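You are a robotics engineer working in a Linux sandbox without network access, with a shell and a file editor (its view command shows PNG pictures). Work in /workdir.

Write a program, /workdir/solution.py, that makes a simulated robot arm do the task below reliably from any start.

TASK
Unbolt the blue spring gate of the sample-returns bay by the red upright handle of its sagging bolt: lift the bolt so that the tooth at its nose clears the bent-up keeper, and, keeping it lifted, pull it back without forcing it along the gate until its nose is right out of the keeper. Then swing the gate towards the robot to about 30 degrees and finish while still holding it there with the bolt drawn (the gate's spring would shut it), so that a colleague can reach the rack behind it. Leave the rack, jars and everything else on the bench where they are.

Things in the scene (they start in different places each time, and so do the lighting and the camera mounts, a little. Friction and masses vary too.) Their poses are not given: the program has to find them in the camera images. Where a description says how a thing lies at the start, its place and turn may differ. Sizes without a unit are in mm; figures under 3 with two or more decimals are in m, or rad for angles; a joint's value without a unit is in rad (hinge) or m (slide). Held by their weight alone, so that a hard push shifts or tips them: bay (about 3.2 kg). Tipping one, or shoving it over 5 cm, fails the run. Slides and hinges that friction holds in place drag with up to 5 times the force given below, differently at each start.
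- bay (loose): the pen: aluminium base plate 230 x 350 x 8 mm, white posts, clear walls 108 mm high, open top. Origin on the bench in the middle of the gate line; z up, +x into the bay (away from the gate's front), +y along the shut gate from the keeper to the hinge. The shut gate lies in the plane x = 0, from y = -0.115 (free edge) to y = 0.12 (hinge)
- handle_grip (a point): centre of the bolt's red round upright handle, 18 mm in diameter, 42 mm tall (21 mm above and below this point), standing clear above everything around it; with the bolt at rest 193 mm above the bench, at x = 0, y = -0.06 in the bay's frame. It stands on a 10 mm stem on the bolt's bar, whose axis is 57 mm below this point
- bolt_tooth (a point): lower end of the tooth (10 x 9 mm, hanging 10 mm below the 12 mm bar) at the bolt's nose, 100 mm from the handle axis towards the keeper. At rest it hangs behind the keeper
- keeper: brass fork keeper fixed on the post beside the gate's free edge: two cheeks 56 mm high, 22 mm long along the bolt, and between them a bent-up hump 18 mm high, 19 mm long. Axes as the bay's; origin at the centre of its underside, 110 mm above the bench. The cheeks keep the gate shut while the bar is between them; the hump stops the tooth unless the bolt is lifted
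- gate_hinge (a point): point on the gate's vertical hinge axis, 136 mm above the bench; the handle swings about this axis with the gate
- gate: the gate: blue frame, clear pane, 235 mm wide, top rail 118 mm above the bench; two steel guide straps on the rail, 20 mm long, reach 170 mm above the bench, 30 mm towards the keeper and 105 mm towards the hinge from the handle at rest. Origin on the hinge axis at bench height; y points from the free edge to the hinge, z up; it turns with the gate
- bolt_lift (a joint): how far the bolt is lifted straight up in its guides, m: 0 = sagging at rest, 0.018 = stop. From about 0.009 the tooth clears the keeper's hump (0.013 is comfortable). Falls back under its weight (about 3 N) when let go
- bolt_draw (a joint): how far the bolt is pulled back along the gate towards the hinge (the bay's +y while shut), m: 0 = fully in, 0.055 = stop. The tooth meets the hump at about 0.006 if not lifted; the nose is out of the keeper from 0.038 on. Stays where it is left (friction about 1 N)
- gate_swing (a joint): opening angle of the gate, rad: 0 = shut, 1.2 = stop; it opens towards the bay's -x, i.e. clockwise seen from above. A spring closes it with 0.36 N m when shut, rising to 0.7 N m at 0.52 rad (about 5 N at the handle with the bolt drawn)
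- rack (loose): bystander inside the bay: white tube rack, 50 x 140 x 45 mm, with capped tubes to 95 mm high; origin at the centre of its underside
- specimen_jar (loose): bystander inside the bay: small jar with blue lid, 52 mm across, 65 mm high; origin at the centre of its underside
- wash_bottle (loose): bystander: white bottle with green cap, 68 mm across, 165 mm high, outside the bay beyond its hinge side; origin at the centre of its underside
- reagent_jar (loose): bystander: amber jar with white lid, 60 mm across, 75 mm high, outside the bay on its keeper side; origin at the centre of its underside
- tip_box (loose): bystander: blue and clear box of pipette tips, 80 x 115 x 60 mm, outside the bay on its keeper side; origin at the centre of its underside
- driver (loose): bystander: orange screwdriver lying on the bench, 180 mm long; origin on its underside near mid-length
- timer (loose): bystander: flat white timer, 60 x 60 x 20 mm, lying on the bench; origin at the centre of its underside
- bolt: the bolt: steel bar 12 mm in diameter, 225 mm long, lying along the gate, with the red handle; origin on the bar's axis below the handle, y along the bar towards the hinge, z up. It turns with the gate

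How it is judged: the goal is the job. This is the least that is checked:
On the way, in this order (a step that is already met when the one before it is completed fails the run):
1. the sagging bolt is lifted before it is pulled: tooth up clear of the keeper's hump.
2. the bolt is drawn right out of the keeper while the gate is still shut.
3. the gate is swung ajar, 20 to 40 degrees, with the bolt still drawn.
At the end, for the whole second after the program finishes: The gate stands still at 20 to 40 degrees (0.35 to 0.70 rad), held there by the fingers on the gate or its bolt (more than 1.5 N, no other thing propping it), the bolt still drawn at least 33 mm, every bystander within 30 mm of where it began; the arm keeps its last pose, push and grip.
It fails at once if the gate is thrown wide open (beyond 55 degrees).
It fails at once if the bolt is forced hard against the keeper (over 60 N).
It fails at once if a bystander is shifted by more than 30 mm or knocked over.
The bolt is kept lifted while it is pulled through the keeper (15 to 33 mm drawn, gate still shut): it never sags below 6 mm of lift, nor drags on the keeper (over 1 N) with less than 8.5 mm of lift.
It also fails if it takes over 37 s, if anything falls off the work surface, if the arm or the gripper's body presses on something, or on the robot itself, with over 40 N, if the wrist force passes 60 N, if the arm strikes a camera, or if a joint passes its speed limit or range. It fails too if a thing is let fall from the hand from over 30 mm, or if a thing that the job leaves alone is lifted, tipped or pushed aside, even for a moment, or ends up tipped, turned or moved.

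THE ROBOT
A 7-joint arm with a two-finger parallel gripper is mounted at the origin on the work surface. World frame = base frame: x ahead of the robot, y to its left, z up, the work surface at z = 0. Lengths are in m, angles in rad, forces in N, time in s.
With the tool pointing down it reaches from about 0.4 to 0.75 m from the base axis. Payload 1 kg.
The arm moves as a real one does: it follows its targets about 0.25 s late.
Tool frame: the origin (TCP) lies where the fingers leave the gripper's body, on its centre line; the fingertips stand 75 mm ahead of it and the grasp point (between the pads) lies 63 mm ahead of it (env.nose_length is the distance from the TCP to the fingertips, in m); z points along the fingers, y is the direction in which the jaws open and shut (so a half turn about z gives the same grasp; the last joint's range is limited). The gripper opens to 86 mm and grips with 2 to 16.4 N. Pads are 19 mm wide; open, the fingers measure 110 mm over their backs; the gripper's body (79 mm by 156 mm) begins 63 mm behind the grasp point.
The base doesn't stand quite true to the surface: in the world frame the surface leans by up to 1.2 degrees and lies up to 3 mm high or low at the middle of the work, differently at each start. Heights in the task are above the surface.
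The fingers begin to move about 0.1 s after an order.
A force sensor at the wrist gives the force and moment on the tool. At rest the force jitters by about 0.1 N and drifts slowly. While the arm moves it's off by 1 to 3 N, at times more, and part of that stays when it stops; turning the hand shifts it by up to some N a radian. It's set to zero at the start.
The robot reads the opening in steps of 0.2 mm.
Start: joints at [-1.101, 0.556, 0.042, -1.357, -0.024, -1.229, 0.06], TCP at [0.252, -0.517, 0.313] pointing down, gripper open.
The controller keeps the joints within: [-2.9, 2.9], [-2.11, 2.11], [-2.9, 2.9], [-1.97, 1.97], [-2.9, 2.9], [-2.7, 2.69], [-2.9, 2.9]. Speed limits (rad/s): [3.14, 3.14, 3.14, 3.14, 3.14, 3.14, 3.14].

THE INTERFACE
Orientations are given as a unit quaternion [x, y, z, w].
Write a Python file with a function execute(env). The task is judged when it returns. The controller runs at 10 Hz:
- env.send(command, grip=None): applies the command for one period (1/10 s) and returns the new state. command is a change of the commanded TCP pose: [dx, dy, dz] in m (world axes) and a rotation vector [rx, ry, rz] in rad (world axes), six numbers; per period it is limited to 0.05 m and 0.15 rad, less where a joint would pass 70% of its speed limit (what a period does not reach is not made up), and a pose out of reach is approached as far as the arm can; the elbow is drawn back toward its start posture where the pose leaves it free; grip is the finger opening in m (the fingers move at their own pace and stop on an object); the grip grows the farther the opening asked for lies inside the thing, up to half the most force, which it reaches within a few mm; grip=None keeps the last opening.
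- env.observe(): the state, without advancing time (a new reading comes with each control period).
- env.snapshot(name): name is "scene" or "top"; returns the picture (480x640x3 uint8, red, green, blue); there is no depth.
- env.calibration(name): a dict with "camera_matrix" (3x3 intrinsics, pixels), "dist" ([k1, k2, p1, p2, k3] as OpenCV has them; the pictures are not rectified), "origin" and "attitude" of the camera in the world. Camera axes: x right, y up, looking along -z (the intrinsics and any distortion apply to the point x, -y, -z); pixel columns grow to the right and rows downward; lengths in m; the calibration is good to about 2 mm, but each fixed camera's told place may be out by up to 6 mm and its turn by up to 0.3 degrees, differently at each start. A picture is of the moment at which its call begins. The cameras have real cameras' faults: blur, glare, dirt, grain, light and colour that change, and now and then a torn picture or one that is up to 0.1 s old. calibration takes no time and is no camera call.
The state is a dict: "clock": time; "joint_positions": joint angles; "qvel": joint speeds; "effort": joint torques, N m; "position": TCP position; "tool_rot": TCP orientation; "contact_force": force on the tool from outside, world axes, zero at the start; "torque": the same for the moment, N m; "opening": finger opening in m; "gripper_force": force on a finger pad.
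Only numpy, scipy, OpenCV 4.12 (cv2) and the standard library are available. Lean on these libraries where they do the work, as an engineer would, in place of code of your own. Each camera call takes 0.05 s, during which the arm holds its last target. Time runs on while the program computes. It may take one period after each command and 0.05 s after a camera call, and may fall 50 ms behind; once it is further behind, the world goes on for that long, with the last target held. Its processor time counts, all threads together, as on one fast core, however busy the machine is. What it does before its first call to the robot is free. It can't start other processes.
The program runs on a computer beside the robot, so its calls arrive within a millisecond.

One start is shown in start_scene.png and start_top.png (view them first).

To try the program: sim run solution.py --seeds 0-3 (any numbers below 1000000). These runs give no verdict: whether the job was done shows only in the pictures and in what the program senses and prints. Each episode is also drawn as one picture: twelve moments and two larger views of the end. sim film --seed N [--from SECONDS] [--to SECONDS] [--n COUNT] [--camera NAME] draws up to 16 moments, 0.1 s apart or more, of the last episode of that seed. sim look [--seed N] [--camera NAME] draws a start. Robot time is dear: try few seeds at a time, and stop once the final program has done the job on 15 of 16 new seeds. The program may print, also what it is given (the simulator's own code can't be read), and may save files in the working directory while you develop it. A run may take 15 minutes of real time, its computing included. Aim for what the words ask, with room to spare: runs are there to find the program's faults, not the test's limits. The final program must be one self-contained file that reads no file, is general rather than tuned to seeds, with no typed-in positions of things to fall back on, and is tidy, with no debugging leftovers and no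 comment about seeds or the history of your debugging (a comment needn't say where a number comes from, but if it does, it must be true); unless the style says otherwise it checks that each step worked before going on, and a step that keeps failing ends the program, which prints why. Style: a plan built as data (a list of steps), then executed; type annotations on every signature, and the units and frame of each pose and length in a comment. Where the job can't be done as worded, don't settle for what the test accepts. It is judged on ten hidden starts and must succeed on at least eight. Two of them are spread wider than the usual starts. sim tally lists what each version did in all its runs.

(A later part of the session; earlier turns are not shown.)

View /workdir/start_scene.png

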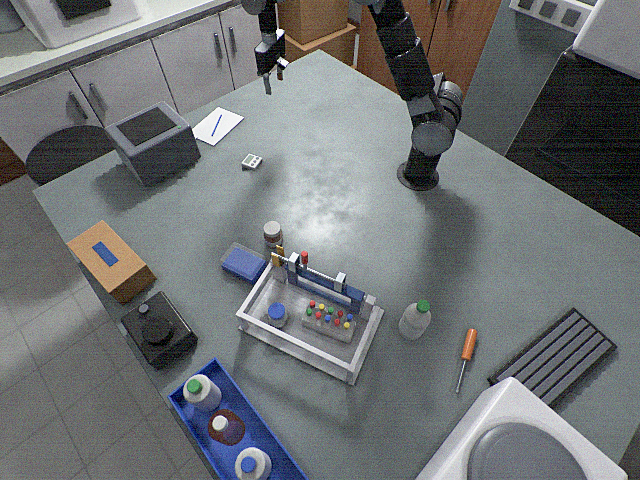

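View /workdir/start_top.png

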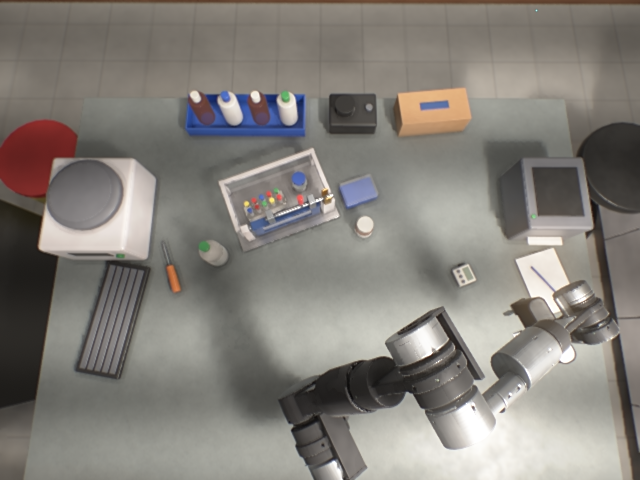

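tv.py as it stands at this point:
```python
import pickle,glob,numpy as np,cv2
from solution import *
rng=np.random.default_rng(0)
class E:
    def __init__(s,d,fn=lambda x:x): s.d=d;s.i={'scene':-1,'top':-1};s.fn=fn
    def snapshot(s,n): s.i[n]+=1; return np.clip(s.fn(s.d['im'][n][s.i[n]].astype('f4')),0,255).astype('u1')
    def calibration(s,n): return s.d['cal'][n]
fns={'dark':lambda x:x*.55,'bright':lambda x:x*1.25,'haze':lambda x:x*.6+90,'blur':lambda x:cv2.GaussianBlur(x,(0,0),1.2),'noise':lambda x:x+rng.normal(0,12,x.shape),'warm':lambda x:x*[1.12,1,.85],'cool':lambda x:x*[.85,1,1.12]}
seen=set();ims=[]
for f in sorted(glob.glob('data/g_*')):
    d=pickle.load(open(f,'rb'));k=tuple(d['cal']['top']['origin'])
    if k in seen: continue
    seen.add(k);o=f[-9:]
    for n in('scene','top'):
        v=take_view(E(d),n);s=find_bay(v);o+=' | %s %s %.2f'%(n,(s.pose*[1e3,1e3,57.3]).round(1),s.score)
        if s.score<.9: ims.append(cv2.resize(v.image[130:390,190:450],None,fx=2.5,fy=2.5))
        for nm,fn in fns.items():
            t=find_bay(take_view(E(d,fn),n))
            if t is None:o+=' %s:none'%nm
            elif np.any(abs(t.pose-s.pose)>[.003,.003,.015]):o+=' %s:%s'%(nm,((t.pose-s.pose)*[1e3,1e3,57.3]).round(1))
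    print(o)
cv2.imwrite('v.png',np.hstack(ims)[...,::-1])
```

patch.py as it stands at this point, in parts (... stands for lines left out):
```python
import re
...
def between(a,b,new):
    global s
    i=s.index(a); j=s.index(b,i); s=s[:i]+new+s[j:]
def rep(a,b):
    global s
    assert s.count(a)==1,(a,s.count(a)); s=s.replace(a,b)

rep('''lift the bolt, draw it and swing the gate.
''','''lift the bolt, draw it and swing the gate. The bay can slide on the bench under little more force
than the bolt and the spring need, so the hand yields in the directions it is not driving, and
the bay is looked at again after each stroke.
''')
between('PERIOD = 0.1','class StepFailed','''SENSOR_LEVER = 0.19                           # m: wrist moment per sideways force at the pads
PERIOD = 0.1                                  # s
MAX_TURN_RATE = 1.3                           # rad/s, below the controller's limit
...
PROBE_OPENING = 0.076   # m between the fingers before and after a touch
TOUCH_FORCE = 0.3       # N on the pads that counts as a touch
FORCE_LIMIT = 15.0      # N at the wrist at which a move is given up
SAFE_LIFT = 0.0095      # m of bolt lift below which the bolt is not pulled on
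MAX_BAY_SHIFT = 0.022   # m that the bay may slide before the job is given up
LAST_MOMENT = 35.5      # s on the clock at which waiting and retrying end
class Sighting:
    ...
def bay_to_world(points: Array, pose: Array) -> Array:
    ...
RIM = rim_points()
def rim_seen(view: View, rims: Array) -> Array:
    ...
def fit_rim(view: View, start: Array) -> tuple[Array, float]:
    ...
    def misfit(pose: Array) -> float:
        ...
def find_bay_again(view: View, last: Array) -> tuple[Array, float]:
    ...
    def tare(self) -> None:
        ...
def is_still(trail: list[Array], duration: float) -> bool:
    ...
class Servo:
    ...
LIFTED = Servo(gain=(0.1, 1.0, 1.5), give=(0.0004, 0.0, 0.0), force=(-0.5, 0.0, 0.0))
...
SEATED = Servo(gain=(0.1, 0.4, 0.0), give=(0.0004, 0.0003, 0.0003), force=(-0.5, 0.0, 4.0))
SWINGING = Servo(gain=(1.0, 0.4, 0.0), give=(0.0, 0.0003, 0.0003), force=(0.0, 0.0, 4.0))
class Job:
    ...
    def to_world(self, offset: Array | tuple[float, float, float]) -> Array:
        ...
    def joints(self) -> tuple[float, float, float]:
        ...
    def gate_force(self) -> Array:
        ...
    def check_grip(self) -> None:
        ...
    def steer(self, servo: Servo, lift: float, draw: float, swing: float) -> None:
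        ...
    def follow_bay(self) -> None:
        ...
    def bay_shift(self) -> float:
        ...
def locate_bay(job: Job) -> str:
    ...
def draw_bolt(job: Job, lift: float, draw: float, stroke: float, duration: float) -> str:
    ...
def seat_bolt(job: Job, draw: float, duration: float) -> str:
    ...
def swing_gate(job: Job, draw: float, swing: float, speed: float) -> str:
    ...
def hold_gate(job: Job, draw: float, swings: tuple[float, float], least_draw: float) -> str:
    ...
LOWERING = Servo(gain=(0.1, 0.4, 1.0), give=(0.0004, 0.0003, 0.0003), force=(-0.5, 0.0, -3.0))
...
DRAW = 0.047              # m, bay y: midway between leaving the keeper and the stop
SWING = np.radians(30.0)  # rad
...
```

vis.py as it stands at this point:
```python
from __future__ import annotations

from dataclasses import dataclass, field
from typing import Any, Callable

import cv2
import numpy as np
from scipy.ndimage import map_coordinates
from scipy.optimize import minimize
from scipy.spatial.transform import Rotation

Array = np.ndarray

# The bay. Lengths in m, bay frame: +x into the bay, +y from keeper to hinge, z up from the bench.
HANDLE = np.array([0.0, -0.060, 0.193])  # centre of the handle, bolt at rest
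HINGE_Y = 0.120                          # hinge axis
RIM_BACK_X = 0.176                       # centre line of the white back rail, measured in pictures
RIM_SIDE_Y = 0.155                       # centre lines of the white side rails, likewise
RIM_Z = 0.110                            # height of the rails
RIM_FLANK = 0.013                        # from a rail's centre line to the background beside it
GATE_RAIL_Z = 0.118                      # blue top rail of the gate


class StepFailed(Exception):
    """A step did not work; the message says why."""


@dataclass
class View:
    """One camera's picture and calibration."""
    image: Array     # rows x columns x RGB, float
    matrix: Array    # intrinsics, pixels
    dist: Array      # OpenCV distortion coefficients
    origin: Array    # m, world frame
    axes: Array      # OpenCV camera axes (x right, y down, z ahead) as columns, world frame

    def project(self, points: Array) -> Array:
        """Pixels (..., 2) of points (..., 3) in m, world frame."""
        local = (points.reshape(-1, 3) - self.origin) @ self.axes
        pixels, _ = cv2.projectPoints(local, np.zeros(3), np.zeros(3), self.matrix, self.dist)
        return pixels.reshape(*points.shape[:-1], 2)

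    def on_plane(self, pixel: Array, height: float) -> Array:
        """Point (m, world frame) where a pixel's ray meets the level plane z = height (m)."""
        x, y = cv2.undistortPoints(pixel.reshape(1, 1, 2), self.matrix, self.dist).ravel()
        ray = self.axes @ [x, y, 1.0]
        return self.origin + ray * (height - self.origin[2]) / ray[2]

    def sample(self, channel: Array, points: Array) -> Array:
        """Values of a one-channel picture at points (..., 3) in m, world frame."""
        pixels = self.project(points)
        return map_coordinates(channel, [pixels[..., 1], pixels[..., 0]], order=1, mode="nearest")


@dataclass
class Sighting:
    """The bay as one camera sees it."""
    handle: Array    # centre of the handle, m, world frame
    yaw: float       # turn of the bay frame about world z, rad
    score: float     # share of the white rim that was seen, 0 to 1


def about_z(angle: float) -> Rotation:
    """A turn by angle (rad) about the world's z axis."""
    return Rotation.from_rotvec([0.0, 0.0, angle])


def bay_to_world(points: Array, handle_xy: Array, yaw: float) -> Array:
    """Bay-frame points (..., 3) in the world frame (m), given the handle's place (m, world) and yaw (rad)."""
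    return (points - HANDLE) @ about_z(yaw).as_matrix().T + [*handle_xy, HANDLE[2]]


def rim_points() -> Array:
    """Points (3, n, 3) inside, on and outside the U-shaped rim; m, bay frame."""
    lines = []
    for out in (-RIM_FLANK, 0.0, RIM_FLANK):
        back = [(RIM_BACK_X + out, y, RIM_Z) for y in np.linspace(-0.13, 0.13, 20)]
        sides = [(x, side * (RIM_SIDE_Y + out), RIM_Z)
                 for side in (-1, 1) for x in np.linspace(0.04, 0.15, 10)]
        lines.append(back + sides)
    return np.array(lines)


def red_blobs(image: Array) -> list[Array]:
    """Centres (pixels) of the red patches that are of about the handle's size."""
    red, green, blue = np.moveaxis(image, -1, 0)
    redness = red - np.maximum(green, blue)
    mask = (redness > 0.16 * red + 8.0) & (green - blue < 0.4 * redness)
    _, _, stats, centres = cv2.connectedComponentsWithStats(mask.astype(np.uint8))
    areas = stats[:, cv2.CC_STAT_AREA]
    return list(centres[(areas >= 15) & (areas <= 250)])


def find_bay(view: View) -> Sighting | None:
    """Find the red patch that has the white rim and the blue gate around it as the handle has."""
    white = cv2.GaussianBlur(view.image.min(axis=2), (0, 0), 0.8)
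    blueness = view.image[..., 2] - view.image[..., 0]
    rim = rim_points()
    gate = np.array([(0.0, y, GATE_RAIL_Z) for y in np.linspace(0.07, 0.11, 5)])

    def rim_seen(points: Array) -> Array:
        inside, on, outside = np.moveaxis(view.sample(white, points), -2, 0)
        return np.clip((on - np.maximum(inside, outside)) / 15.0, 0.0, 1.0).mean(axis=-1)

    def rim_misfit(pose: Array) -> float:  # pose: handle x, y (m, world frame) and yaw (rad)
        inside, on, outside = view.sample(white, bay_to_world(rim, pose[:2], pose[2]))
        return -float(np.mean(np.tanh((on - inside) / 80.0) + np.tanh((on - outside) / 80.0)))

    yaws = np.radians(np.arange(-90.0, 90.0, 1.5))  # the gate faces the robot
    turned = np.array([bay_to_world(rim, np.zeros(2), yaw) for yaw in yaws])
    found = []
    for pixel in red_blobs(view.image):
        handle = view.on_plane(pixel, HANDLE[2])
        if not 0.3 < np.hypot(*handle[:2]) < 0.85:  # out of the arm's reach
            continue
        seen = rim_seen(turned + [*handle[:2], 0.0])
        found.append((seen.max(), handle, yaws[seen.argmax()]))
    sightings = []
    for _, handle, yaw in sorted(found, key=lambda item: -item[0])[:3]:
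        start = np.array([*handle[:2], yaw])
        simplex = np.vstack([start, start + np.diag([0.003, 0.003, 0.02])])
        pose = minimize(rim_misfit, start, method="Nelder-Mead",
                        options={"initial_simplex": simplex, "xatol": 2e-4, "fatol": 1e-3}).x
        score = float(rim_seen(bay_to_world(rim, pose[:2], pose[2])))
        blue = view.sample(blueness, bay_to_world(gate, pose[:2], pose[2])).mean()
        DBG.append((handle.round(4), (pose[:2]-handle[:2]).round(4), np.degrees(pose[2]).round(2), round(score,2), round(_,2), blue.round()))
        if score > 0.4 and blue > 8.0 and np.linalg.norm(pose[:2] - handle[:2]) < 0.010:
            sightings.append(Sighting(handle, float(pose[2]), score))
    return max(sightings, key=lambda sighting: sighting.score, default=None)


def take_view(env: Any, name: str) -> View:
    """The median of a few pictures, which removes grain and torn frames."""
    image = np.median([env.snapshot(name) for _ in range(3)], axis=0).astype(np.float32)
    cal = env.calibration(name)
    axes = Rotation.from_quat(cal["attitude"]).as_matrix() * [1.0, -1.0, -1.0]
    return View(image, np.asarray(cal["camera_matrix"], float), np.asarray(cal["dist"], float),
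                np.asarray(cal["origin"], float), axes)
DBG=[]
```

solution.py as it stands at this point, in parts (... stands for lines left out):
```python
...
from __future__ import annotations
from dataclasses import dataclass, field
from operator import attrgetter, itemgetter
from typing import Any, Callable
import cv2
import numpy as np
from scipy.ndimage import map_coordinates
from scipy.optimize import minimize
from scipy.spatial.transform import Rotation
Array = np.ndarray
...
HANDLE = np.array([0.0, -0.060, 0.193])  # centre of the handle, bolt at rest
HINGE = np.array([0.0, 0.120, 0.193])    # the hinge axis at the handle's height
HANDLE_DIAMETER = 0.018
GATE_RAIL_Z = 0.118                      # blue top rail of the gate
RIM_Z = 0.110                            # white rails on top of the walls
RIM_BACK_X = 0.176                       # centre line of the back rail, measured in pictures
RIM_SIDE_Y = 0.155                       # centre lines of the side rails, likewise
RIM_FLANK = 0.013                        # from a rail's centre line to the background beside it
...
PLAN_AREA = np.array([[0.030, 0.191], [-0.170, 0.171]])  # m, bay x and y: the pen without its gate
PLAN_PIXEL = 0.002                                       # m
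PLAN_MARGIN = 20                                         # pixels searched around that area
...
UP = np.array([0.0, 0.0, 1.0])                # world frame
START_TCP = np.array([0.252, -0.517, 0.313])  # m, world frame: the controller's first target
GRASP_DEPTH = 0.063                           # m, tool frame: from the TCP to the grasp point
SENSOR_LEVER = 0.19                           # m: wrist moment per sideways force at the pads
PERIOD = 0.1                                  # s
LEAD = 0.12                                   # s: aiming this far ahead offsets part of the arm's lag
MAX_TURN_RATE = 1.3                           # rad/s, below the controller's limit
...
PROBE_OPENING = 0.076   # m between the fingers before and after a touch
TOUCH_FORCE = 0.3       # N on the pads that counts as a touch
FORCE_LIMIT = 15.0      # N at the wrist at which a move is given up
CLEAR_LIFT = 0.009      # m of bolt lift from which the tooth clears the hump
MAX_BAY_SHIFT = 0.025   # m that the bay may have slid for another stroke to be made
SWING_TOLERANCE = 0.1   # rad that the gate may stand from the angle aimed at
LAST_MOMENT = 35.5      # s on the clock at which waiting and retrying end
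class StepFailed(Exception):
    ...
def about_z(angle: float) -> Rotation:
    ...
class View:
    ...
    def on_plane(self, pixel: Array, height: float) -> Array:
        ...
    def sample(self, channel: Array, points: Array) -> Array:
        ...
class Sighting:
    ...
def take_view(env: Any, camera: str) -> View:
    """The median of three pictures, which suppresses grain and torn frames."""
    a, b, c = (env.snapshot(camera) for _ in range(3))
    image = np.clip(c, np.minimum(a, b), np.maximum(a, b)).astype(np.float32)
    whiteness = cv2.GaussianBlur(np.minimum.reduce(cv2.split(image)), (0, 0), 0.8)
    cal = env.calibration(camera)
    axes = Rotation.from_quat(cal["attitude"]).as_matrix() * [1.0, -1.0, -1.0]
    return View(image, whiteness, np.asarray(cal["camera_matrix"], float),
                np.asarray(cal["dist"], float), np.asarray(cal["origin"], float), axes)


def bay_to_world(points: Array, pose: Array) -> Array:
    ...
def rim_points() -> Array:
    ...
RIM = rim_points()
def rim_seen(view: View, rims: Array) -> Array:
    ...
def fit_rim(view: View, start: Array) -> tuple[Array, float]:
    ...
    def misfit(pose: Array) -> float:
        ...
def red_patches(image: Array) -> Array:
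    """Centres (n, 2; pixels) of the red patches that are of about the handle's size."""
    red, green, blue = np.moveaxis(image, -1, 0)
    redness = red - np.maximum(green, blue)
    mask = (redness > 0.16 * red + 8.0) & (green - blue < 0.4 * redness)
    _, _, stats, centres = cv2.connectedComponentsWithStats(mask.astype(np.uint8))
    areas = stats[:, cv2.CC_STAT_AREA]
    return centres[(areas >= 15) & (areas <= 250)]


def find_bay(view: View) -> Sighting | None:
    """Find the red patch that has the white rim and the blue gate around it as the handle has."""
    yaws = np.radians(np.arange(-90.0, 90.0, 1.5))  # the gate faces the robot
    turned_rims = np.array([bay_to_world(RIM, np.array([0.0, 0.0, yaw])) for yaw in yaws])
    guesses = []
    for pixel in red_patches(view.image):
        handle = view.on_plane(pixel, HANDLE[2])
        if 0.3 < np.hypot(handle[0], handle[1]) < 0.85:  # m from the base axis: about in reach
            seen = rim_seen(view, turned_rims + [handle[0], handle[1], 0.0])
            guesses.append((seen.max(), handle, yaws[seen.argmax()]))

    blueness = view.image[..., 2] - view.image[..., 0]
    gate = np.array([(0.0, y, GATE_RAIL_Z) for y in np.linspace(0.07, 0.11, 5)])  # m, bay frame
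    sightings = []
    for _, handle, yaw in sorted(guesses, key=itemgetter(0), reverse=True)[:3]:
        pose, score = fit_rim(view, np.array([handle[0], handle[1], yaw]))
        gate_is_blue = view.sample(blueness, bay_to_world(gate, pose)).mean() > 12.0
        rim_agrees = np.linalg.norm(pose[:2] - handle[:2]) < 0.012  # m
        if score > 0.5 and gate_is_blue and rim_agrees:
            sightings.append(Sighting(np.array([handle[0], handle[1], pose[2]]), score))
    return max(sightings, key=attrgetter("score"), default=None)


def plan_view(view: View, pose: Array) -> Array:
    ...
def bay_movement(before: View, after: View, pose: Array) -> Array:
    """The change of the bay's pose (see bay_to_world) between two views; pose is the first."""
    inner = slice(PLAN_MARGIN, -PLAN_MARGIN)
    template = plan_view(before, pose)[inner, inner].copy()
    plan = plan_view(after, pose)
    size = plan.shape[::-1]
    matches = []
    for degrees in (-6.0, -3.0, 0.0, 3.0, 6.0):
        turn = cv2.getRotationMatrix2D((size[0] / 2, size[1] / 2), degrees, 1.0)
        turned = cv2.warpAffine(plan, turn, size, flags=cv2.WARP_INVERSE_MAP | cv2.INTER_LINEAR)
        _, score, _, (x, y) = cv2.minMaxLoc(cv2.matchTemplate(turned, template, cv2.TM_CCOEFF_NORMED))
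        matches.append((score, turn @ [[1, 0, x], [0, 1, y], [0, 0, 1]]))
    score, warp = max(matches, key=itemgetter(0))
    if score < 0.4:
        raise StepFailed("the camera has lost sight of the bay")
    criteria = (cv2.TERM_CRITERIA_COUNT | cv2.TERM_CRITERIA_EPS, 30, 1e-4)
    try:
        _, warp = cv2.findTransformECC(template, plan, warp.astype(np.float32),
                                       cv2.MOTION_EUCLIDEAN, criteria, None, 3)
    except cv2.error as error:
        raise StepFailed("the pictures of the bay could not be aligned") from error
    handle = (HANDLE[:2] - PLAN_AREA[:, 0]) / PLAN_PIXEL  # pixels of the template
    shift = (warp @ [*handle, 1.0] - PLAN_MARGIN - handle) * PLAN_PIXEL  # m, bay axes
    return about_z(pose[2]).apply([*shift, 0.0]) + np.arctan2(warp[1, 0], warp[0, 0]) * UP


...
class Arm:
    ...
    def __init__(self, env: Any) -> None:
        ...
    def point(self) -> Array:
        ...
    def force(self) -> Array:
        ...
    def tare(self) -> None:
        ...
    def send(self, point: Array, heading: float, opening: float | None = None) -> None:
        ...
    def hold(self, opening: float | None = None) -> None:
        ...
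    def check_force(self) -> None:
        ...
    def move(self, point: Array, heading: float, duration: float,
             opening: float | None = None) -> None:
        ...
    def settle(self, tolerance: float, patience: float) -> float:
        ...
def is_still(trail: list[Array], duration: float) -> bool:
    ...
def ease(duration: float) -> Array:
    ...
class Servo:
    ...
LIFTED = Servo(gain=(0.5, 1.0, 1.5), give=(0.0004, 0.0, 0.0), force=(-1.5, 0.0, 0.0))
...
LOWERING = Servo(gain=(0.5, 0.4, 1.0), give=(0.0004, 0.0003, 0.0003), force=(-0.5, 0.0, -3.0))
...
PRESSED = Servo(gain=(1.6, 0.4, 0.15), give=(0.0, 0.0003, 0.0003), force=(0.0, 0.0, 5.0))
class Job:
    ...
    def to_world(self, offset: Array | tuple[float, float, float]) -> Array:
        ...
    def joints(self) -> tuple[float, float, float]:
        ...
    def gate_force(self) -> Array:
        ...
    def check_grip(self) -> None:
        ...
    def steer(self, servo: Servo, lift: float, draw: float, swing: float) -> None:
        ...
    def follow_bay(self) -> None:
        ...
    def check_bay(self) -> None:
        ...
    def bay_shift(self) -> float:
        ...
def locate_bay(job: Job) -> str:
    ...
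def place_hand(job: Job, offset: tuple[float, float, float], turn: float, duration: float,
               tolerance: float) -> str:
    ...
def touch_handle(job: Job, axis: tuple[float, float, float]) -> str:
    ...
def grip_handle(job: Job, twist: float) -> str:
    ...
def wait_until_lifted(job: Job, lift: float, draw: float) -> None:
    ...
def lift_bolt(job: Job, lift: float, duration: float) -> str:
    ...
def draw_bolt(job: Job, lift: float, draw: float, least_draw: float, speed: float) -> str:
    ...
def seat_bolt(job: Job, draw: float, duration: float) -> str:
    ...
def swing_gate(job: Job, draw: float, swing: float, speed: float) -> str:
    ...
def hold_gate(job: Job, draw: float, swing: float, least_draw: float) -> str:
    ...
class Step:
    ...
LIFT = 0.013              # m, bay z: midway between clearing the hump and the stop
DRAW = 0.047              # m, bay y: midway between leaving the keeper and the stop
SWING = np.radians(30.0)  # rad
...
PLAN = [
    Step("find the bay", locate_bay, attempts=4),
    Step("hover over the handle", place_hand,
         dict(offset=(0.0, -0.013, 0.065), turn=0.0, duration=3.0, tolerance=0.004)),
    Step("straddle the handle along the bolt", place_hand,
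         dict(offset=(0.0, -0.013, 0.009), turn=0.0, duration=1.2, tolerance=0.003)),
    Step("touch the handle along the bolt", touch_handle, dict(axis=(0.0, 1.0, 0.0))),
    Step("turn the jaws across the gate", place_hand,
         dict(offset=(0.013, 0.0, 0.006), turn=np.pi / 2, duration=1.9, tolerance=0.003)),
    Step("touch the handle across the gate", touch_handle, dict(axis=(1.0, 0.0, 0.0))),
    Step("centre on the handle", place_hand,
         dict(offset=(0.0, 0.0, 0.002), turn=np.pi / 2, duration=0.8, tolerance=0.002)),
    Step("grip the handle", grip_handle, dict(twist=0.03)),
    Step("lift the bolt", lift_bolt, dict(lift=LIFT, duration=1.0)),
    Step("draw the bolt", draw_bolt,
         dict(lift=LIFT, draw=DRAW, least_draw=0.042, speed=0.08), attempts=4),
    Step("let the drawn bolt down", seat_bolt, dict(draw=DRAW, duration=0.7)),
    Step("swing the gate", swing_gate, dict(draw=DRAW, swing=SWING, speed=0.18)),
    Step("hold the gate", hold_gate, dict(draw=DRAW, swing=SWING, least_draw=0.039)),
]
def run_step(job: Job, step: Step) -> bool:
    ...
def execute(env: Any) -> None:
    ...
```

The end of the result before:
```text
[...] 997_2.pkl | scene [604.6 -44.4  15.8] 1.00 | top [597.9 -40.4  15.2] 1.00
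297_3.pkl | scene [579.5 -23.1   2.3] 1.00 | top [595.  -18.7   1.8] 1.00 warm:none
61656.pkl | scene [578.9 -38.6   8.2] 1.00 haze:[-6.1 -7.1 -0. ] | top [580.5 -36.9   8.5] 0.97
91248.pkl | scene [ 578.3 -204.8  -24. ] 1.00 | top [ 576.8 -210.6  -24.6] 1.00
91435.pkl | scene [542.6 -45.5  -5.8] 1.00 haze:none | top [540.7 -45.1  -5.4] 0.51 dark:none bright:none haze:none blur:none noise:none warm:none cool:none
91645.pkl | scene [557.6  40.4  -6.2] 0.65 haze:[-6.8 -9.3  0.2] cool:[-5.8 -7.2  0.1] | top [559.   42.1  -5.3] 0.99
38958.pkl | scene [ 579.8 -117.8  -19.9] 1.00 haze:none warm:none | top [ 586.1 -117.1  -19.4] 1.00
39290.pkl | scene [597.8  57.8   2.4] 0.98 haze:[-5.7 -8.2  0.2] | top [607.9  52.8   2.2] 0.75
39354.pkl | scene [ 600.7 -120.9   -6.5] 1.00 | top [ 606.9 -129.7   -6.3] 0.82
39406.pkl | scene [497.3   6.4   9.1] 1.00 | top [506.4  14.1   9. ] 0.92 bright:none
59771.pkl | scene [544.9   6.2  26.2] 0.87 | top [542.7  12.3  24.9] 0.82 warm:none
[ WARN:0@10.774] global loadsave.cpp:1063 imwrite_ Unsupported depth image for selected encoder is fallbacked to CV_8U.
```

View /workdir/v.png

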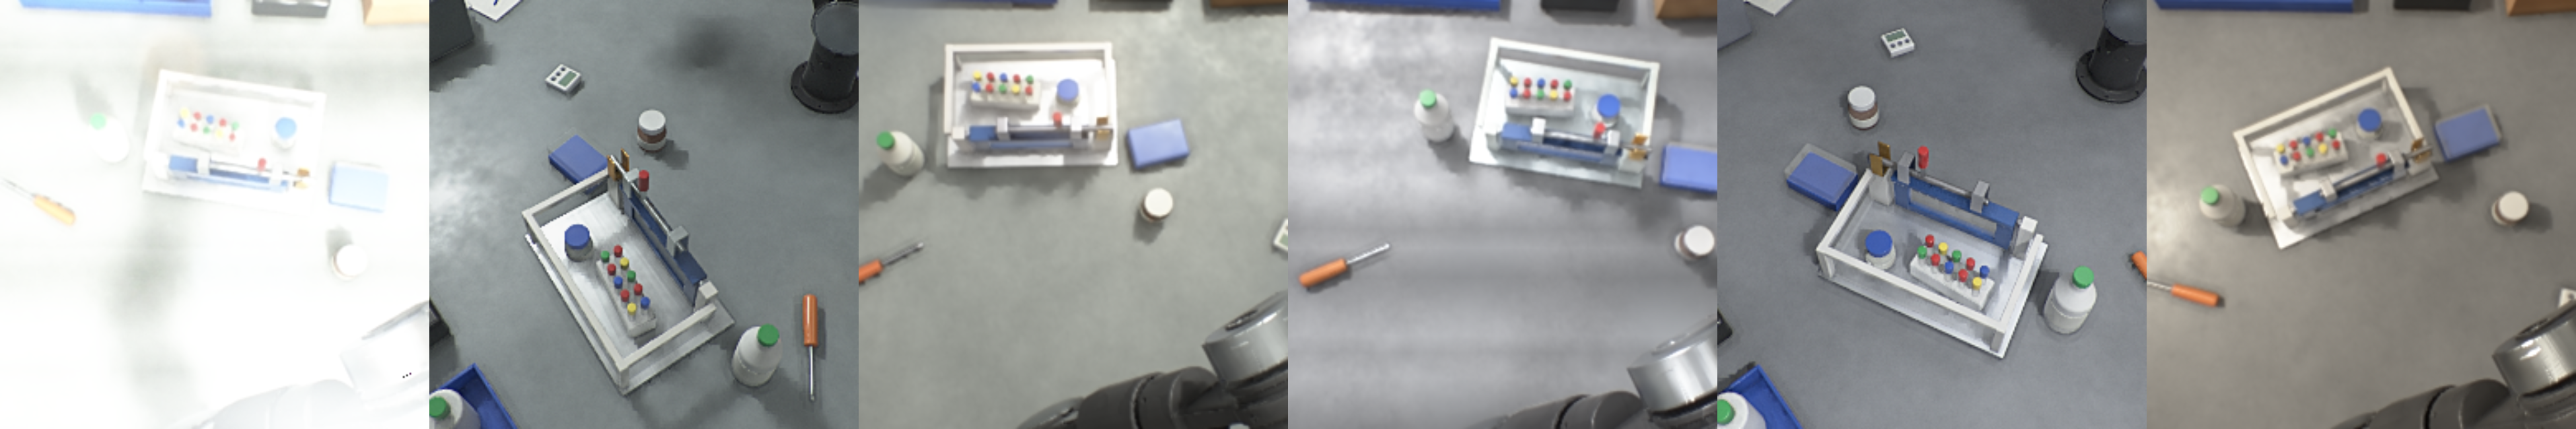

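```bash
cd /workdir; cat > patch5.py <<'E'
exec(open('patch.py').read().split("rep('''lift the bolt")[0])
rep('''.astype(np.float32)
    whiteness''','''.astype(np.float32)
    cast = np.median(image[::8, ::8], axis=(0, 1))  # most of the picture is grey bench
    image *= cast.mean() / cast
    whiteness''')
rep("which suppresses grain and torn frames.","which suppresses grain and torn frames, white-balanced.")
rep("0.16 * red + 8.0","0.10 * red + 10.0")
rep("score > 0.5 and","score > 0.4 and")
open('solution.py','w').write(s)
E
python3 patch5.py; python3 tv.py 2>/dev/null; cat solution.py; awk 'length>105' solution.py
```

```text
537_0.pkl | scene [583.4 -84.6   1.9] 1.00 | top [585.1 -90.4   1.6] 0.92
657_1.pkl | scene [576.7 -12.9 -10.3] 1.00 | top [585.8 -20.  -11. ] 1.00
997_2.pkl | scene [604.9 -43.8  15.8] 1.00 | top [597.3 -39.9  15.2] 1.00
297_3.pkl | scene [579.7 -22.7   2.3] 1.00 | top [595.2 -19.1   1.8] 1.00
61656.pkl | scene [578.9 -38.7   8.2] 1.00 | top [580.5 -36.9   8.2] 0.98
91248.pkl | scene [ 578.4 -204.9  -24.1] 1.00 | top [ 576.1 -210.1  -24.6] 1.00
91435.pkl | scene [542.6 -45.6  -5.8] 1.00 haze:none | top [538.9 -44.3  -5.4] 0.42 dark:none bright:none haze:none blur:none warm:none cool:none
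91645.pkl | scene [557.6  40.4  -6.2] 0.63 haze:[-5.3 -6.6  1.3] blur:[-0.6 -1.4  1.9] | top [558.5  42.2  -5.3] 0.99
38958.pkl | scene [ 579.8 -117.7  -20. ] 1.00 | top [ 584.7 -116.4  -19.2] 1.00
39290.pkl | scene [598.2  57.8   2.6] 0.97 | top [606.9  53.    2.2] 0.79
39354.pkl | scene [ 600.6 -121.1   -6.5] 1.00 | top [ 606.9 -130.    -6.2] 0.82
39406.pkl | scene [497.3   6.4   9.1] 1.00 | top [506.4  14.2   9.1] 0.91 bright:none
59771.pkl | scene [545.    6.1  26.2] 0.81 | top [543.2  12.3  24.9] 0.82
"""Unbolt the spring gate of the sample-returns bay and hold it ajar.

The cameras give the bay's turn and the handle's rough place. Two light touches with a finger
then fix the handle to about a millimetre. One grip, with the jaws across the gate, serves to
lift the bolt, draw it and swing the gate. The bay can slide on the bench under little more force
than the bolt and the spring need. So the bolt is drawn in a brisk stroke, which the bay's inertia
resists, the hand presses down while it swings the gate, and the bay is looked at after each stroke.

Units are m, rad, N and s. World frame: the robot's base. Bay frame: origin on the bench in the
middle of the gate line, +x into the bay, +y from the keeper to the hinge, z up.
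"""
from __future__ import annotations

from dataclasses import dataclass, field
from operator import attrgetter, itemgetter
from typing import Any, Callable

import cv2
import numpy as np
from scipy.ndimage import map_coordinates
from scipy.optimize import minimize
from scipy.spatial.transform import Rotation

Array = np.ndarray

# The bay (m, bay frame).
HANDLE = np.array([0.0, -0.060, 0.193])  # centre of the handle, bolt at rest
HINGE = np.array([0.0, 0.120, 0.193])    # the hinge axis at the handle's height
HANDLE_DIAMETER = 0.018
GATE_RAIL_Z = 0.118                      # blue top rail of the gate
RIM_Z = 0.110                            # white rails on top of the walls
RIM_BACK_X = 0.176                       # centre line of the back rail, measured in pictures
RIM_SIDE_Y = 0.155                       # centre lines of the side rails, likewise
RIM_FLANK = 0.013                        # from a rail's centre line to the background beside it

# The plan view in which the bay is followed.
PLAN_AREA = np.array([[0.030, 0.191], [-0.170, 0.171]])  # m, bay x and y: the pen without its gate
PLAN_PIXEL = 0.002                                       # m
PLAN_MARGIN = 20                                         # pixels searched around that area

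# The robot.
UP = np.array([0.0, 0.0, 1.0])                # world frame
START_TCP = np.array([0.252, -0.517, 0.313])  # m, world frame: the controller's first target
GRASP_DEPTH = 0.063                           # m, tool frame: from the TCP to the grasp point
SENSOR_LEVER = 0.19                           # m: wrist moment per sideways force at the pads
PERIOD = 0.1                                  # s
LEAD = 0.12                                   # s: aiming this far ahead offsets part of the arm's lag
MAX_TURN_RATE = 1.3                           # rad/s, below the controller's limit

# Margins.
PROBE_OPENING = 0.076   # m between the fingers before and after a touch
TOUCH_FORCE = 0.3       # N on the pads that counts as a touch
FORCE_LIMIT = 15.0      # N at the wrist at which a move is given up
CLEAR_LIFT = 0.009      # m of bolt lift from which the tooth clears the hump
MAX_BAY_SHIFT = 0.025   # m that the bay may have slid for another stroke to be made
SWING_TOLERANCE = 0.1   # rad that the gate may stand from the angle aimed at
LAST_MOMENT = 35.5      # s on the clock at which waiting and retrying end


class StepFailed(Exception):
    """A step did not work; the message says why."""


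def about_z(angle: float) -> Rotation:
    """A turn by angle (rad) about the world's z axis."""
    return Rotation.from_rotvec(angle * UP)


# ---------------------------------------------------------------- seeing

@dataclass
class View:
    """One camera's picture and calibration."""
    image: Array      # rows x columns x RGB
    whiteness: Array  # rows x columns: the darkest channel, smoothed
    matrix: Array     # intrinsics, pixels
    dist: Array       # OpenCV distortion coefficients
    origin: Array     # m, world frame
    axes: Array       # OpenCV camera axes (x right, y down, z ahead) as columns, world frame

    def on_plane(self, pixel: Array, height: float) -> Array:
        """The point (m, world frame) where a pixel's ray meets the plane z = height (m, world)."""
        x, y = cv2.undistortPoints(pixel.reshape(1, 1, 2), self.matrix, self.dist).ravel()
        ray = self.axes @ [x, y, 1.0]
        return self.origin + ray * (height - self.origin[2]) / ray[2]

    def sample(self, channel: Array, points: Array) -> Array:
        """The values of a one-channel picture at points (..., 3) in m, world frame."""
        local = (points.reshape(-1, 3) - self.origin) @ self.axes
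        pixels, _ = cv2.projectPoints(local, np.zeros(3), np.zeros(3), self.matrix, self.dist)
        values = map_coordinates(channel, pixels[:, 0, ::-1].T, order=1, mode="nearest")
        return values.reshape(points.shape[:-1])


@dataclass
class Sighting:
    """The bay as one camera sees it."""
    pose: Array   # see bay_to_world
    score: float  # share of the white rim that was seen, 0 to 1


def take_view(env: Any, camera: str) -> View:
    """The median of three pictures, which suppresses grain and torn frames, white-balanced."""
    a, b, c = (env.snapshot(camera) for _ in range(3))
    image = np.clip(c, np.minimum(a, b), np.maximum(a, b)).astype(np.float32)
    cast = np.median(image[::8, ::8], axis=(0, 1))  # most of the picture is grey bench
    image *= cast.mean() / cast
    whiteness = cv2.GaussianBlur(np.minimum.reduce(cv2.split(image)), (0, 0), 0.8)
    cal = env.calibration(camera)
    axes = Rotation.from_quat(cal["attitude"]).as_matrix() * [1.0, -1.0, -1.0]
    return View(image, whiteness, np.asarray(cal["camera_matrix"], float),
                np.asarray(cal["dist"], float), np.asarray(cal["origin"], float), axes)


def bay_to_world(points: Array, pose: Array) -> Array:
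    """Points (..., 3) from the bay frame to the world frame (m).

    A bay pose is the resting handle's x and y (m, world frame) and the bay's yaw (rad).
    """
    return (points - HANDLE) @ about_z(pose[2]).as_matrix().T + [pose[0], pose[1], HANDLE[2]]


def rim_points() -> Array:
    """Points (3, n, 3) inside, on and outside the U-shaped rim; m, bay frame."""
    lines = []
    for out in (-RIM_FLANK, 0.0, RIM_FLANK):
        back = [(RIM_BACK_X + out, y, RIM_Z) for y in np.linspace(-0.13, 0.13, 20)]
        sides = [(x, side * (RIM_SIDE_Y + out), RIM_Z)
                 for side in (-1, 1) for x in np.linspace(0.04, 0.15, 10)]
        lines.append(back + sides)
    return np.array(lines)


RIM = rim_points()


def rim_seen(view: View, rims: Array) -> Array:
    """The share of each rim (..., 3, n, 3; m, world frame) that is whiter than both its flanks."""
    inside, on, outside = np.moveaxis(view.sample(view.whiteness, rims), -2, 0)
    return np.clip((on - np.maximum(inside, outside)) / 15.0, 0.0, 1.0).mean(axis=-1)


def fit_rim(view: View, start: Array) -> tuple[Array, float]:
    """Refine a bay pose (see bay_to_world) on the white rim; also return the share of it seen."""
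    def misfit(pose: Array) -> float:
        inside, on, outside = view.sample(view.whiteness, bay_to_world(RIM, pose))
        return -float(np.mean(np.tanh((on - inside) / 80.0) + np.tanh((on - outside) / 80.0)))

    simplex = np.vstack([start, start + np.diag([0.003, 0.003, 0.02])])
    best = minimize(misfit, start, method="Nelder-Mead",
                    options={"initial_simplex": simplex, "xatol": 1e-4, "fatol": 1e-3}).x
    return best, float(rim_seen(view, bay_to_world(RIM, best)))


def red_patches(image: Array) -> Array:
    """Centres (n, 2; pixels) of the red patches that are of about the handle's size."""
    red, green, blue = np.moveaxis(image, -1, 0)
    redness = red - np.maximum(green, blue)
    mask = (redness > 0.10 * red + 10.0) & (green - blue < 0.4 * redness)
    _, _, stats, centres = cv2.connectedComponentsWithStats(mask.astype(np.uint8))
    areas = stats[:, cv2.CC_STAT_AREA]
    return centres[(areas >= 15) & (areas <= 250)]


def find_bay(view: View) -> Sighting | None:
    """Find the red patch that has the white rim and the blue gate around it as the handle has."""
    yaws = np.radians(np.arange(-90.0, 90.0, 1.5))  # the gate faces the robot
    turned_rims = np.array([bay_to_world(RIM, np.array([0.0, 0.0, yaw])) for yaw in yaws])
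    guesses = []
    for pixel in red_patches(view.image):
        handle = view.on_plane(pixel, HANDLE[2])
        if 0.3 < np.hypot(handle[0], handle[1]) < 0.85:  # m from the base axis: about in reach
            seen = rim_seen(view, turned_rims + [handle[0], handle[1], 0.0])
            guesses.append((seen.max(), handle, yaws[seen.argmax()]))

    blueness = view.image[..., 2] - view.image[..., 0]
    gate = np.array([(0.0, y, GATE_RAIL_Z) for y in np.linspace(0.07, 0.11, 5)])  # m, bay frame
    sightings = []
    for _, handle, yaw in sorted(guesses, key=itemgetter(0), reverse=True)[:3]:
        pose, score = fit_rim(view, np.array([handle[0], handle[1], yaw]))
        gate_is_blue = view.sample(blueness, bay_to_world(gate, pose)).mean() > 12.0
        rim_agrees = np.linalg.norm(pose[:2] - handle[:2]) < 0.012  # m
        if score > 0.4 and gate_is_blue and rim_agrees:
            sightings.append(Sighting(np.array([handle[0], handle[1], pose[2]]), score))
    return max(sightings, key=attrgetter("score"), default=None)


def plan_view(view: View, pose: Array) -> Array:
    """The bay at a pose (see bay_to_world) and a margin round it, as seen from straight above.

    Columns run along the bay's x and rows along its y. Only local contrast is kept, so that
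    shadows and glare matter little.
    """
    pad = PLAN_MARGIN * PLAN_PIXEL
    x, y = np.meshgrid(*(np.arange(low - pad, high + pad, PLAN_PIXEL) for low, high in PLAN_AREA))
    plan = view.sample(view.whiteness, bay_to_world(np.dstack([x, y, np.full_like(x, RIM_Z)]), pose))
    return np.tanh((plan - cv2.GaussianBlur(plan, (0, 0), 3.0)) / 8.0)


def bay_movement(before: View, after: View, pose: Array) -> Array:
    """The change of the bay's pose (see bay_to_world) between two views; pose is the first."""
    inner = slice(PLAN_MARGIN, -PLAN_MARGIN)
    template = plan_view(before, pose)[inner, inner].copy()
    plan = plan_view(after, pose)
    size = plan.shape[::-1]
    matches = []
    for degrees in (-6.0, -3.0, 0.0, 3.0, 6.0):
        turn = cv2.getRotationMatrix2D((size[0] / 2, size[1] / 2), degrees, 1.0)
        turned = cv2.warpAffine(plan, turn, size, flags=cv2.WARP_INVERSE_MAP | cv2.INTER_LINEAR)
        _, score, _, (x, y) = cv2.minMaxLoc(cv2.matchTemplate(turned, template, cv2.TM_CCOEFF_NORMED))
        matches.append((score, turn @ [[1, 0, x], [0, 1, y], [0, 0, 1]]))
    score, warp = max(matches, key=itemgetter(0))
    if score < 0.4:
        raise StepFailed("the camera has lost sight of the bay")
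    criteria = (cv2.TERM_CRITERIA_COUNT | cv2.TERM_CRITERIA_EPS, 30, 1e-4)
    try:
        _, warp = cv2.findTransformECC(template, plan, warp.astype(np.float32),
                                       cv2.MOTION_EUCLIDEAN, criteria, None, 3)
    except cv2.error as error:
        raise StepFailed("the pictures of the bay could not be aligned") from error
    handle = (HANDLE[:2] - PLAN_AREA[:, 0]) / PLAN_PIXEL  # pixels of the template
    shift = (warp @ [*handle, 1.0] - PLAN_MARGIN - handle) * PLAN_PIXEL  # m, bay axes
    return about_z(pose[2]).apply([*shift, 0.0]) + np.arctan2(warp[1, 0], warp[0, 0]) * UP


# ---------------------------------------------------------------- moving

class Arm:
    """The arm with its tool pointing down, steered by the grasp point and the hand's heading.

    Points are in m, world frame. The heading (rad) is that of the tool's x axis about the world's
    z; the jaws open at right angles to it.
    """

    def __init__(self, env: Any) -> None:
        self.env = env
        self.state = env.observe()
        tool_x = Rotation.from_quat(self.state["tool_rot"]).apply([1.0, 0.0, 0.0])
        self.target = START_TCP - GRASP_DEPTH * UP
        self.heading = float(np.arctan2(tool_x[1], tool_x[0]))
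        self.force_zero = np.zeros(3)   # N, world frame
        self.moment_zero = np.zeros(3)  # N m, world frame

    @property
    def point(self) -> Array:
        """The measured grasp point; m, world frame."""
        ahead = Rotation.from_quat(self.state["tool_rot"]).apply([0.0, 0.0, GRASP_DEPTH])
        return self.state["position"] + ahead

    @property
    def force(self) -> Array:
        """The force on the fingers since the last tare; N, world frame.

        Its level part is worked out from the moment, which wanders less than the force reading.
        """
        level = np.cross(UP, self.state["torque"] - self.moment_zero) / SENSOR_LEVER
        return level + (self.state["contact_force"] - self.force_zero) * UP

    def tare(self) -> None:
        """Take the present force and moment as zero."""
        self.force_zero = np.array(self.state["contact_force"])
        self.moment_zero = np.array(self.state["torque"])

    def send(self, point: Array, heading: float, opening: float | None = None) -> None:
        """Aim at a point (m, world frame), heading (rad) and finger opening (m) for one period."""
        command = np.concatenate([point - self.target, (heading - self.heading) * UP])
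        self.state = self.env.send(command, grip=opening)
        self.target, self.heading = np.array(point), heading

    def hold(self, opening: float | None = None) -> None:
        """Keep the target for one period, with the fingers sent to opening (m) if given."""
        self.send(self.target, self.heading, opening)

    def check_force(self) -> None:
        """Stop pushing and fail if something is in the way."""
        load = float(np.linalg.norm(self.state["contact_force"] - self.force_zero))
        if load > FORCE_LIMIT:
            self.send(self.point, self.heading)
            raise StepFailed(f"the hand met {load:.0f} N of resistance")

    def move(self, point: Array, heading: float, duration: float,
             opening: float | None = None) -> None:
< truncated lines 296-330 >
...ng the gate's axes (across, along the bolt, up).

    Each period it aims at: where it is + gain * (goal - where it is) + give * (force felt - force).
    A gain of 1 without give is plain position control, a gain near 0 is force control, and a gain
    above 1 works against the joints' stiction and sag.
    """
    gain: tuple[float, float, float]
    give: tuple[float, float, float]   # m/N
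    force: tuple[float, float, float]  # N on the hand


# Bolt held up, gate leant lightly on its stop.
LIFTED = Servo(gain=(0.5, 1.0, 1.5), give=(0.0004, 0.0, 0.0), force=(-1.5, 0.0, 0.0))
# Bolt on its way down, with the hand ready to yield when it lands.
LOWERING = Servo(gain=(0.5, 0.4, 1.0), give=(0.0004, 0.0003, 0.0003), force=(-0.5, 0.0, -3.0))
# Bolt pressed down, which helps the bay hold on to the bench; the hand yields along the bolt.
PRESSED = Servo(gain=(1.6, 0.4, 0.15), give=(0.0, 0.0003, 0.0003), force=(0.0, 0.0, 5.0))


@dataclass
class Job:
    """The robot and what is known so far."""
    arm: Arm
    handle: Array = field(init=False)        # m, world frame: where the resting handle is gripped
    yaw: float = field(init=False)           # rad: turn of the bay frame about the world's z
    first_view: View = field(init=False)     # the scene camera's, before anything was touched
    first_pose: Array = field(init=False)    # the bay's pose then (see bay_to_world)
    moved: Array = field(init=False)         # the change of that pose since
    shut_heading: float = field(init=False)  # rad, world frame: of the gripping hand, gate shut

    def to_world(self, offset: Array | tuple[float, float, float]) -> Array:
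        """An offset from the resting handle (m, bay axes) as a point in the world frame (m)."""
        return self.handle + about_z(self.yaw).apply(offset)

    def joints(self) -> tuple[float, float, float]:
        """Bolt lift (m), bolt draw (m) and gate swing (rad), from where the hand has the handle."""
        x, y, z = about_z(-self.yaw).apply(self.arm.point - self.to_world(HINGE - HANDLE))
        return float(z), float(HINGE[1] - HANDLE[1] - np.hypot(x, y)), float(np.arctan2(-x, -y))

    def gate_force(self) -> Array:
        """The force on the hand; N, gate axes (across towards shut, along the bolt, up)."""
        return about_z(self.joints()[2] - self.yaw).apply(self.arm.force)

    def check_grip(self) -> None:
        """Fail unless the fingers are pressing on something as thick as the handle."""
        opening, squeeze = self.arm.state["opening"], self.arm.state["gripper_force"]
        if abs(opening - HANDLE_DIAMETER) > 0.002 or squeeze < 4.0:
            raise StepFailed(f"the handle is not in the grip ({opening * 1e3:.1f} mm, {squeeze:.1f} N)")

    def steer(self, servo: Servo, lift: float, draw: float, swing: float) -> None:
        """For one period, take the handle towards a lift (m), draw (m) and gate swing (rad)."""
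        hinge = HINGE - HANDLE
        lift_now, draw_now, swing_now = self.joints()
        radius = hinge[1] - draw_now
        error = np.array([(swing_now - swing) * radius, draw - draw_now, lift - lift_now])
        across, along, up = servo.gain * error + servo.give * (self.gate_force() - servo.force)
        when_shut = np.array([0.0, draw_now + along, lift_now + up])
        offset = hinge + about_z(across / radius - swing_now).apply(when_shut - hinge)
        self.arm.send(self.to_world(offset), self.shut_heading - swing)
        self.arm.check_force()
        self.check_grip()

    def follow_bay(self) -> None:
        """Look whether the bay has slid, and move the bay frame with it."""
        moved = bay_movement(self.first_view, take_view(self.arm.env, "scene"), self.first_pose)
        change = moved - self.moved
        self.handle = self.handle + [change[0], change[1], 0.0]
        self.yaw += float(change[2])
        self.moved = moved

    def check_bay(self) -> None:
        """Fail if the bay has slid so far that it should not be pulled on again."""
        if self.bay_shift() > MAX_BAY_SHIFT:
            raise StepFailed(f"the bay has slid {self.bay_shift() * 1e3:.0f} mm on the bench")

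    def bay_shift(self) -> float:
        """How far (m) the bay had slid when last looked at."""
        return float(np.linalg.norm(self.moved[:2]))


def locate_bay(job: Job) -> str:
    """Find the handle and the bay's turn with both cameras, or with the one that can see them."""
    views = [take_view(job.arm.env, camera) for camera in ("scene", "top")]
    sightings = [sighting for sighting in map(find_bay, views) if sighting is not None]
    if not sightings:
        raise StepFailed("neither camera shows the red handle with the bay around it")
    best = max(sightings, key=attrgetter("score"))
    agreeing = [other.pose for other in sightings
                if np.all(np.abs(other.pose - best.pose) < [0.035, 0.035, 0.06])]  # m, m, rad
    pose = np.mean(agreeing, axis=0)
    job.handle, job.yaw = bay_to_world(HANDLE, pose), float(pose[2])
    job.first_view, job.first_pose, job.moved = views[0], pose, np.zeros(3)
    return (f"handle at {job.handle.round(3)}, bay turned {np.degrees(job.yaw):.1f} deg, "
            f"seen by {len(agreeing)} of 2 cameras")


def place_hand(job: Job, offset: tuple[float, float, float], turn: float, duration: float,
               tolerance: float) -> str:
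    """Bring the open hand to within tolerance (m) of an offset from the handle (m, bay axes).

    turn (rad, about the bay's z) is 0 for jaws along the bolt; duration is in s.
    """
    arm = job.arm
    arm.move(job.to_world(offset), job.yaw + turn, duration, PROBE_OPENING)
    error = arm.settle(tolerance, patience=1.5)
    if error > 2.0 * tolerance:
        arm.target = arm.point  # so that another attempt makes up the difference
        raise StepFailed(f"the hand stopped {error * 1e3:.0f} mm from its target")
    return f"{error * 1e3:.1f} mm from the target"


def touch_handle(job: Job, axis: tuple[float, float, float]) -> str:
    """Close slowly until one finger touches; correct the handle's place along axis (bay frame)."""
    arm = job.arm
    direction = about_z(job.yaw).apply(axis)
    arm.tare()
    for opening in np.arange(PROBE_OPENING, HANDLE_DIAMETER - 0.008, -0.002):
        arm.hold(float(opening))
        if arm.state["gripper_force"] > TOUCH_FORCE:
            break
    touched = arm.state["gripper_force"] > TOUCH_FORCE
    side = np.sign(arm.force @ direction)  # the finger that touches is pushed outwards
    centre = arm.point + side * direction * (arm.state["opening"] - HANDLE_DIAMETER) / 2.0
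    correction = float((centre - job.handle) @ direction)
    for _ in range(3):
        arm.hold(PROBE_OPENING)
    if not touched or abs(correction) > 0.022:  # m: more than the cameras can be out
        raise StepFailed("the fingers did not find the handle where the cameras show it")
    job.handle = job.handle + correction * direction
    return f"the handle lies {correction * 1e3:+.1f} mm from where it was seen"


def grip_handle(job: Job, twist: float) -> str:
    """Close on the handle and take the hand's place as the zero of the bolt's and gate's travel.

    From here on the hand is turned by twist (rad, about z), against the turn that the pull on the
    bolt would give the bay.
    """
    arm = job.arm
    arm.tare()
    for opening in (0.050, 0.034, 0.026, 0.022, 0.019, 0.016, 0.010, 0.0):  # m, slowing near the handle
        arm.hold(opening)
    try:
        job.check_grip()
    except StepFailed:
        arm.move(arm.target, arm.heading, 0.5, PROBE_OPENING)
        raise
    job.handle = arm.point
    job.shut_heading = arm.heading + twist
    return f"{arm.state['opening'] * 1e3:.1f} mm at {arm.state['gripper_force']:.1f} N"


def wait_until_lifted(job: Job, lift: float, draw: float) -> None:
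    """Hold the bolt at draw (m, bay y) until it has stayed close to lift (m, bay z) for a moment."""
    periods_up = 0
    for _ in range(25):
        job.steer(LIFTED, lift, draw, 0.0)
        periods_up = periods_up + 1 if abs(job.joints()[0] - lift) < 0.002 else 0  # m
        if periods_up == 3:
            return
    raise StepFailed(f"the bolt is at {job.joints()[0] * 1e3:.1f} mm of lift")


def lift_bolt(job: Job, lift: float, duration: float) -> str:
    """Raise the bolt to lift (m, bay z) in duration (s) and wait until it is really up."""
    start = job.joints()[0]
    for share in ease(duration):
        job.steer(LIFTED, start + share * (lift - start), 0.0, 0.0)
    wait_until_lifted(job, lift, 0.0)
    return f"lift {job.joints()[0] * 1e3:.1f} mm, load {-job.arm.force[2]:.1f} N"


def draw_bolt(job: Job, lift: float, draw: float, least_draw: float, speed: float) -> str:
    """Pull the bolt back to draw (m, bay y) at a mean speed (m/s), holding it at lift (m, bay z).

    The stroke has worked if, allowing for any slide of the bay, it came back by least_draw (m).
    """
    job.check_bay()
    start = job.joints()[1]
    wait_until_lifted(job, lift, start)
    shares = np.append(ease(max(0.2, (draw - start) / speed)), np.ones(4))
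    lifts, pulls = [], []
    for share in shares + np.diff(shares, prepend=0.0) * LEAD / PERIOD:
        job.steer(LIFTED, lift, start + share * (draw - start), 0.0)
        lifts.append(job.joints()[0])
        pulls.append(-job.gate_force()[1])
        if lifts[-1] < CLEAR_LIFT:
            raise StepFailed(f"the bolt sagged to {lifts[-1] * 1e3:.1f} mm of lift")
    job.follow_bay()
    drawn = job.joints()[1]
    report = (f"draw {drawn * 1e3:.1f} mm, lift {min(lifts) * 1e3:.1f} to {max(lifts) * 1e3:.1f} mm, "
              f"pull {max(pulls):.1f} N, bay slid {job.bay_shift() * 1e3:.1f} mm")
    if drawn < least_draw:
        raise StepFailed(report)
    return report


def seat_bolt(job: Job, draw: float, duration: float) -> str:
    """Lower the bolt, drawn by draw (m), nearly all the way in duration (s), then feel it down."""
    start = job.joints()[0]
    for share in ease(duration):
        job.steer(LOWERING, start + share * (0.003 - start), draw, 0.0)  # to 0.003 m of lift
    for _ in range(20):
        job.steer(PRESSED, 0.0, draw, 0.0)
        if job.arm.force[2] > 0.5:  # N: the guides carry the bolt's weight again
            break
    lift = job.joints()[0]
    if lift > 0.005:  # m
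        raise StepFailed(f"the bolt stays at {lift * 1e3:.1f} mm of lift")
    return f"lift {lift * 1e3:.1f} mm"


def swing_gate(job: Job, draw: float, swing: float, speed: float) -> str:
    """Take the handle, drawn by draw (m), round the hinge to swing (rad) at a mean speed (rad/s)."""
    job.check_bay()
    start = job.joints()[2]
    loads = []
    for share in np.append(ease(max(0.6, abs(swing - start) / speed)), np.ones(4)):
        job.steer(PRESSED, 0.0, draw, start + share * (swing - start))
        loads.append(np.linalg.norm(job.arm.force))
    job.follow_bay()
    angle = job.joints()[2]
    report = (f"gate at {np.degrees(angle):.1f} deg, load {max(loads):.1f} N, "
              f"bay slid {job.bay_shift() * 1e3:.1f} mm")
    if abs(angle - swing) > SWING_TOLERANCE:
        raise StepFailed(report)
    return report


def hold_gate(job: Job, draw: float, swing: float, least_draw: float) -> str:
    """Come to rest at draw (m) and swing (rad); confirm the angle, least_draw (m) and the spring."""
    arm = job.arm
    trail = [arm.point]
    while not is_still(trail, 1.5):
        if arm.state["clock"] > LAST_MOMENT:
            raise StepFailed("the hand has not come to rest")
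        job.steer(PRESSED, 0.0, draw, swing)
        trail.append(arm.point)
    job.follow_bay()
    _, drawn, angle = job.joints()
    pull = job.gate_force()[0]
    report = (f"gate at {np.degrees(angle):.1f} deg, draw {drawn * 1e3:.1f} mm, "
              f"spring pulls {pull:.1f} N, bay slid {job.bay_shift() * 1e3:.1f} mm")
    if abs(angle - swing) > SWING_TOLERANCE or drawn < least_draw or pull < 1.5:  # N
        raise StepFailed(report)
    return report


# ---------------------------------------------------------------- the plan

@dataclass(frozen=True)
class Step:
    """An action that checks its own result: it returns a report or raises StepFailed."""
    name: str
    action: Callable[..., str]
    arguments: dict[str, Any] = field(default_factory=dict)
    attempts: int = 2


LIFT = 0.013              # m, bay z: midway between clearing the hump and the stop
DRAW = 0.047              # m, bay y: midway between leaving the keeper and the stop
SWING = np.radians(30.0)  # rad

# Offsets are of the grasp point from the resting handle (m, bay axes); turns and swings are in rad,
# durations in s. Before each touch the hand stands to one side, so that the finger that arrives
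# first presses the bolt, or the gate, against its stop and moves nothing.
PLAN = [
    Step("find the bay", locate_bay, attempts=4),
    Step("hover over the handle", place_hand,
         dict(offset=(0.0, -0.013, 0.065), turn=0.0, duration=3.0, tolerance=0.004)),
    Step("straddle the handle along the bolt", place_hand,
         dict(offset=(0.0, -0.013, 0.009), turn=0.0, duration=1.2, tolerance=0.003)),
    Step("touch the handle along the bolt", touch_handle, dict(axis=(0.0, 1.0, 0.0))),
    Step("turn the jaws across the gate", place_hand,
         dict(offset=(0.013, 0.0, 0.006), turn=np.pi / 2, duration=1.9, tolerance=0.003)),
    Step("touch the handle across the gate", touch_handle, dict(axis=(1.0, 0.0, 0.0))),
    Step("centre on the handle", place_hand,
         dict(offset=(0.0, 0.0, 0.002), turn=np.pi / 2, duration=0.8, tolerance=0.002)),
    Step("grip the handle", grip_handle, dict(twist=0.03)),
    Step("lift the bolt", lift_bolt, dict(lift=LIFT, duration=1.0)),
    Step("draw the bolt", draw_bolt,
         dict(lift=LIFT, draw=DRAW, least_draw=0.042, speed=0.08), attempts=4),
    Step("let the drawn bolt down", seat_bolt, dict(draw=DRAW, duration=0.7)),
    Step("swing the gate", swing_gate, dict(draw=DRAW, swing=SWING, speed=0.18)),
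    Step("hold the gate", hold_gate, dict(draw=DRAW, swing=SWING, least_draw=0.039)),
]


def run_step(job: Job, step: Step) -> bool:
    """Try a step until it works or its attempts, or the time, run out."""
    for attempt in range(1, step.attempts + 1):
        try:
            report = step.action(job, **step.arguments)
        except StepFailed as failure:
            print(f"{step.name}: attempt {attempt} failed: {failure}")
            if job.arm.state["clock"] > LAST_MOMENT:
                break
        else:
            print(f"{job.arm.state['clock']:4.1f} s  {step.name}: {report}")
            return True
    return False


def execute(env: Any) -> None:
    """Carry out the plan; the arm keeps its last pose and grip when this returns."""
    job = Job(Arm(env))
    for step in PLAN:
        if not run_step(job, step):
            print(f"Stopped: could not {step.name}.")
            return
    print("Done: holding the gate ajar with the bolt drawn.")
```

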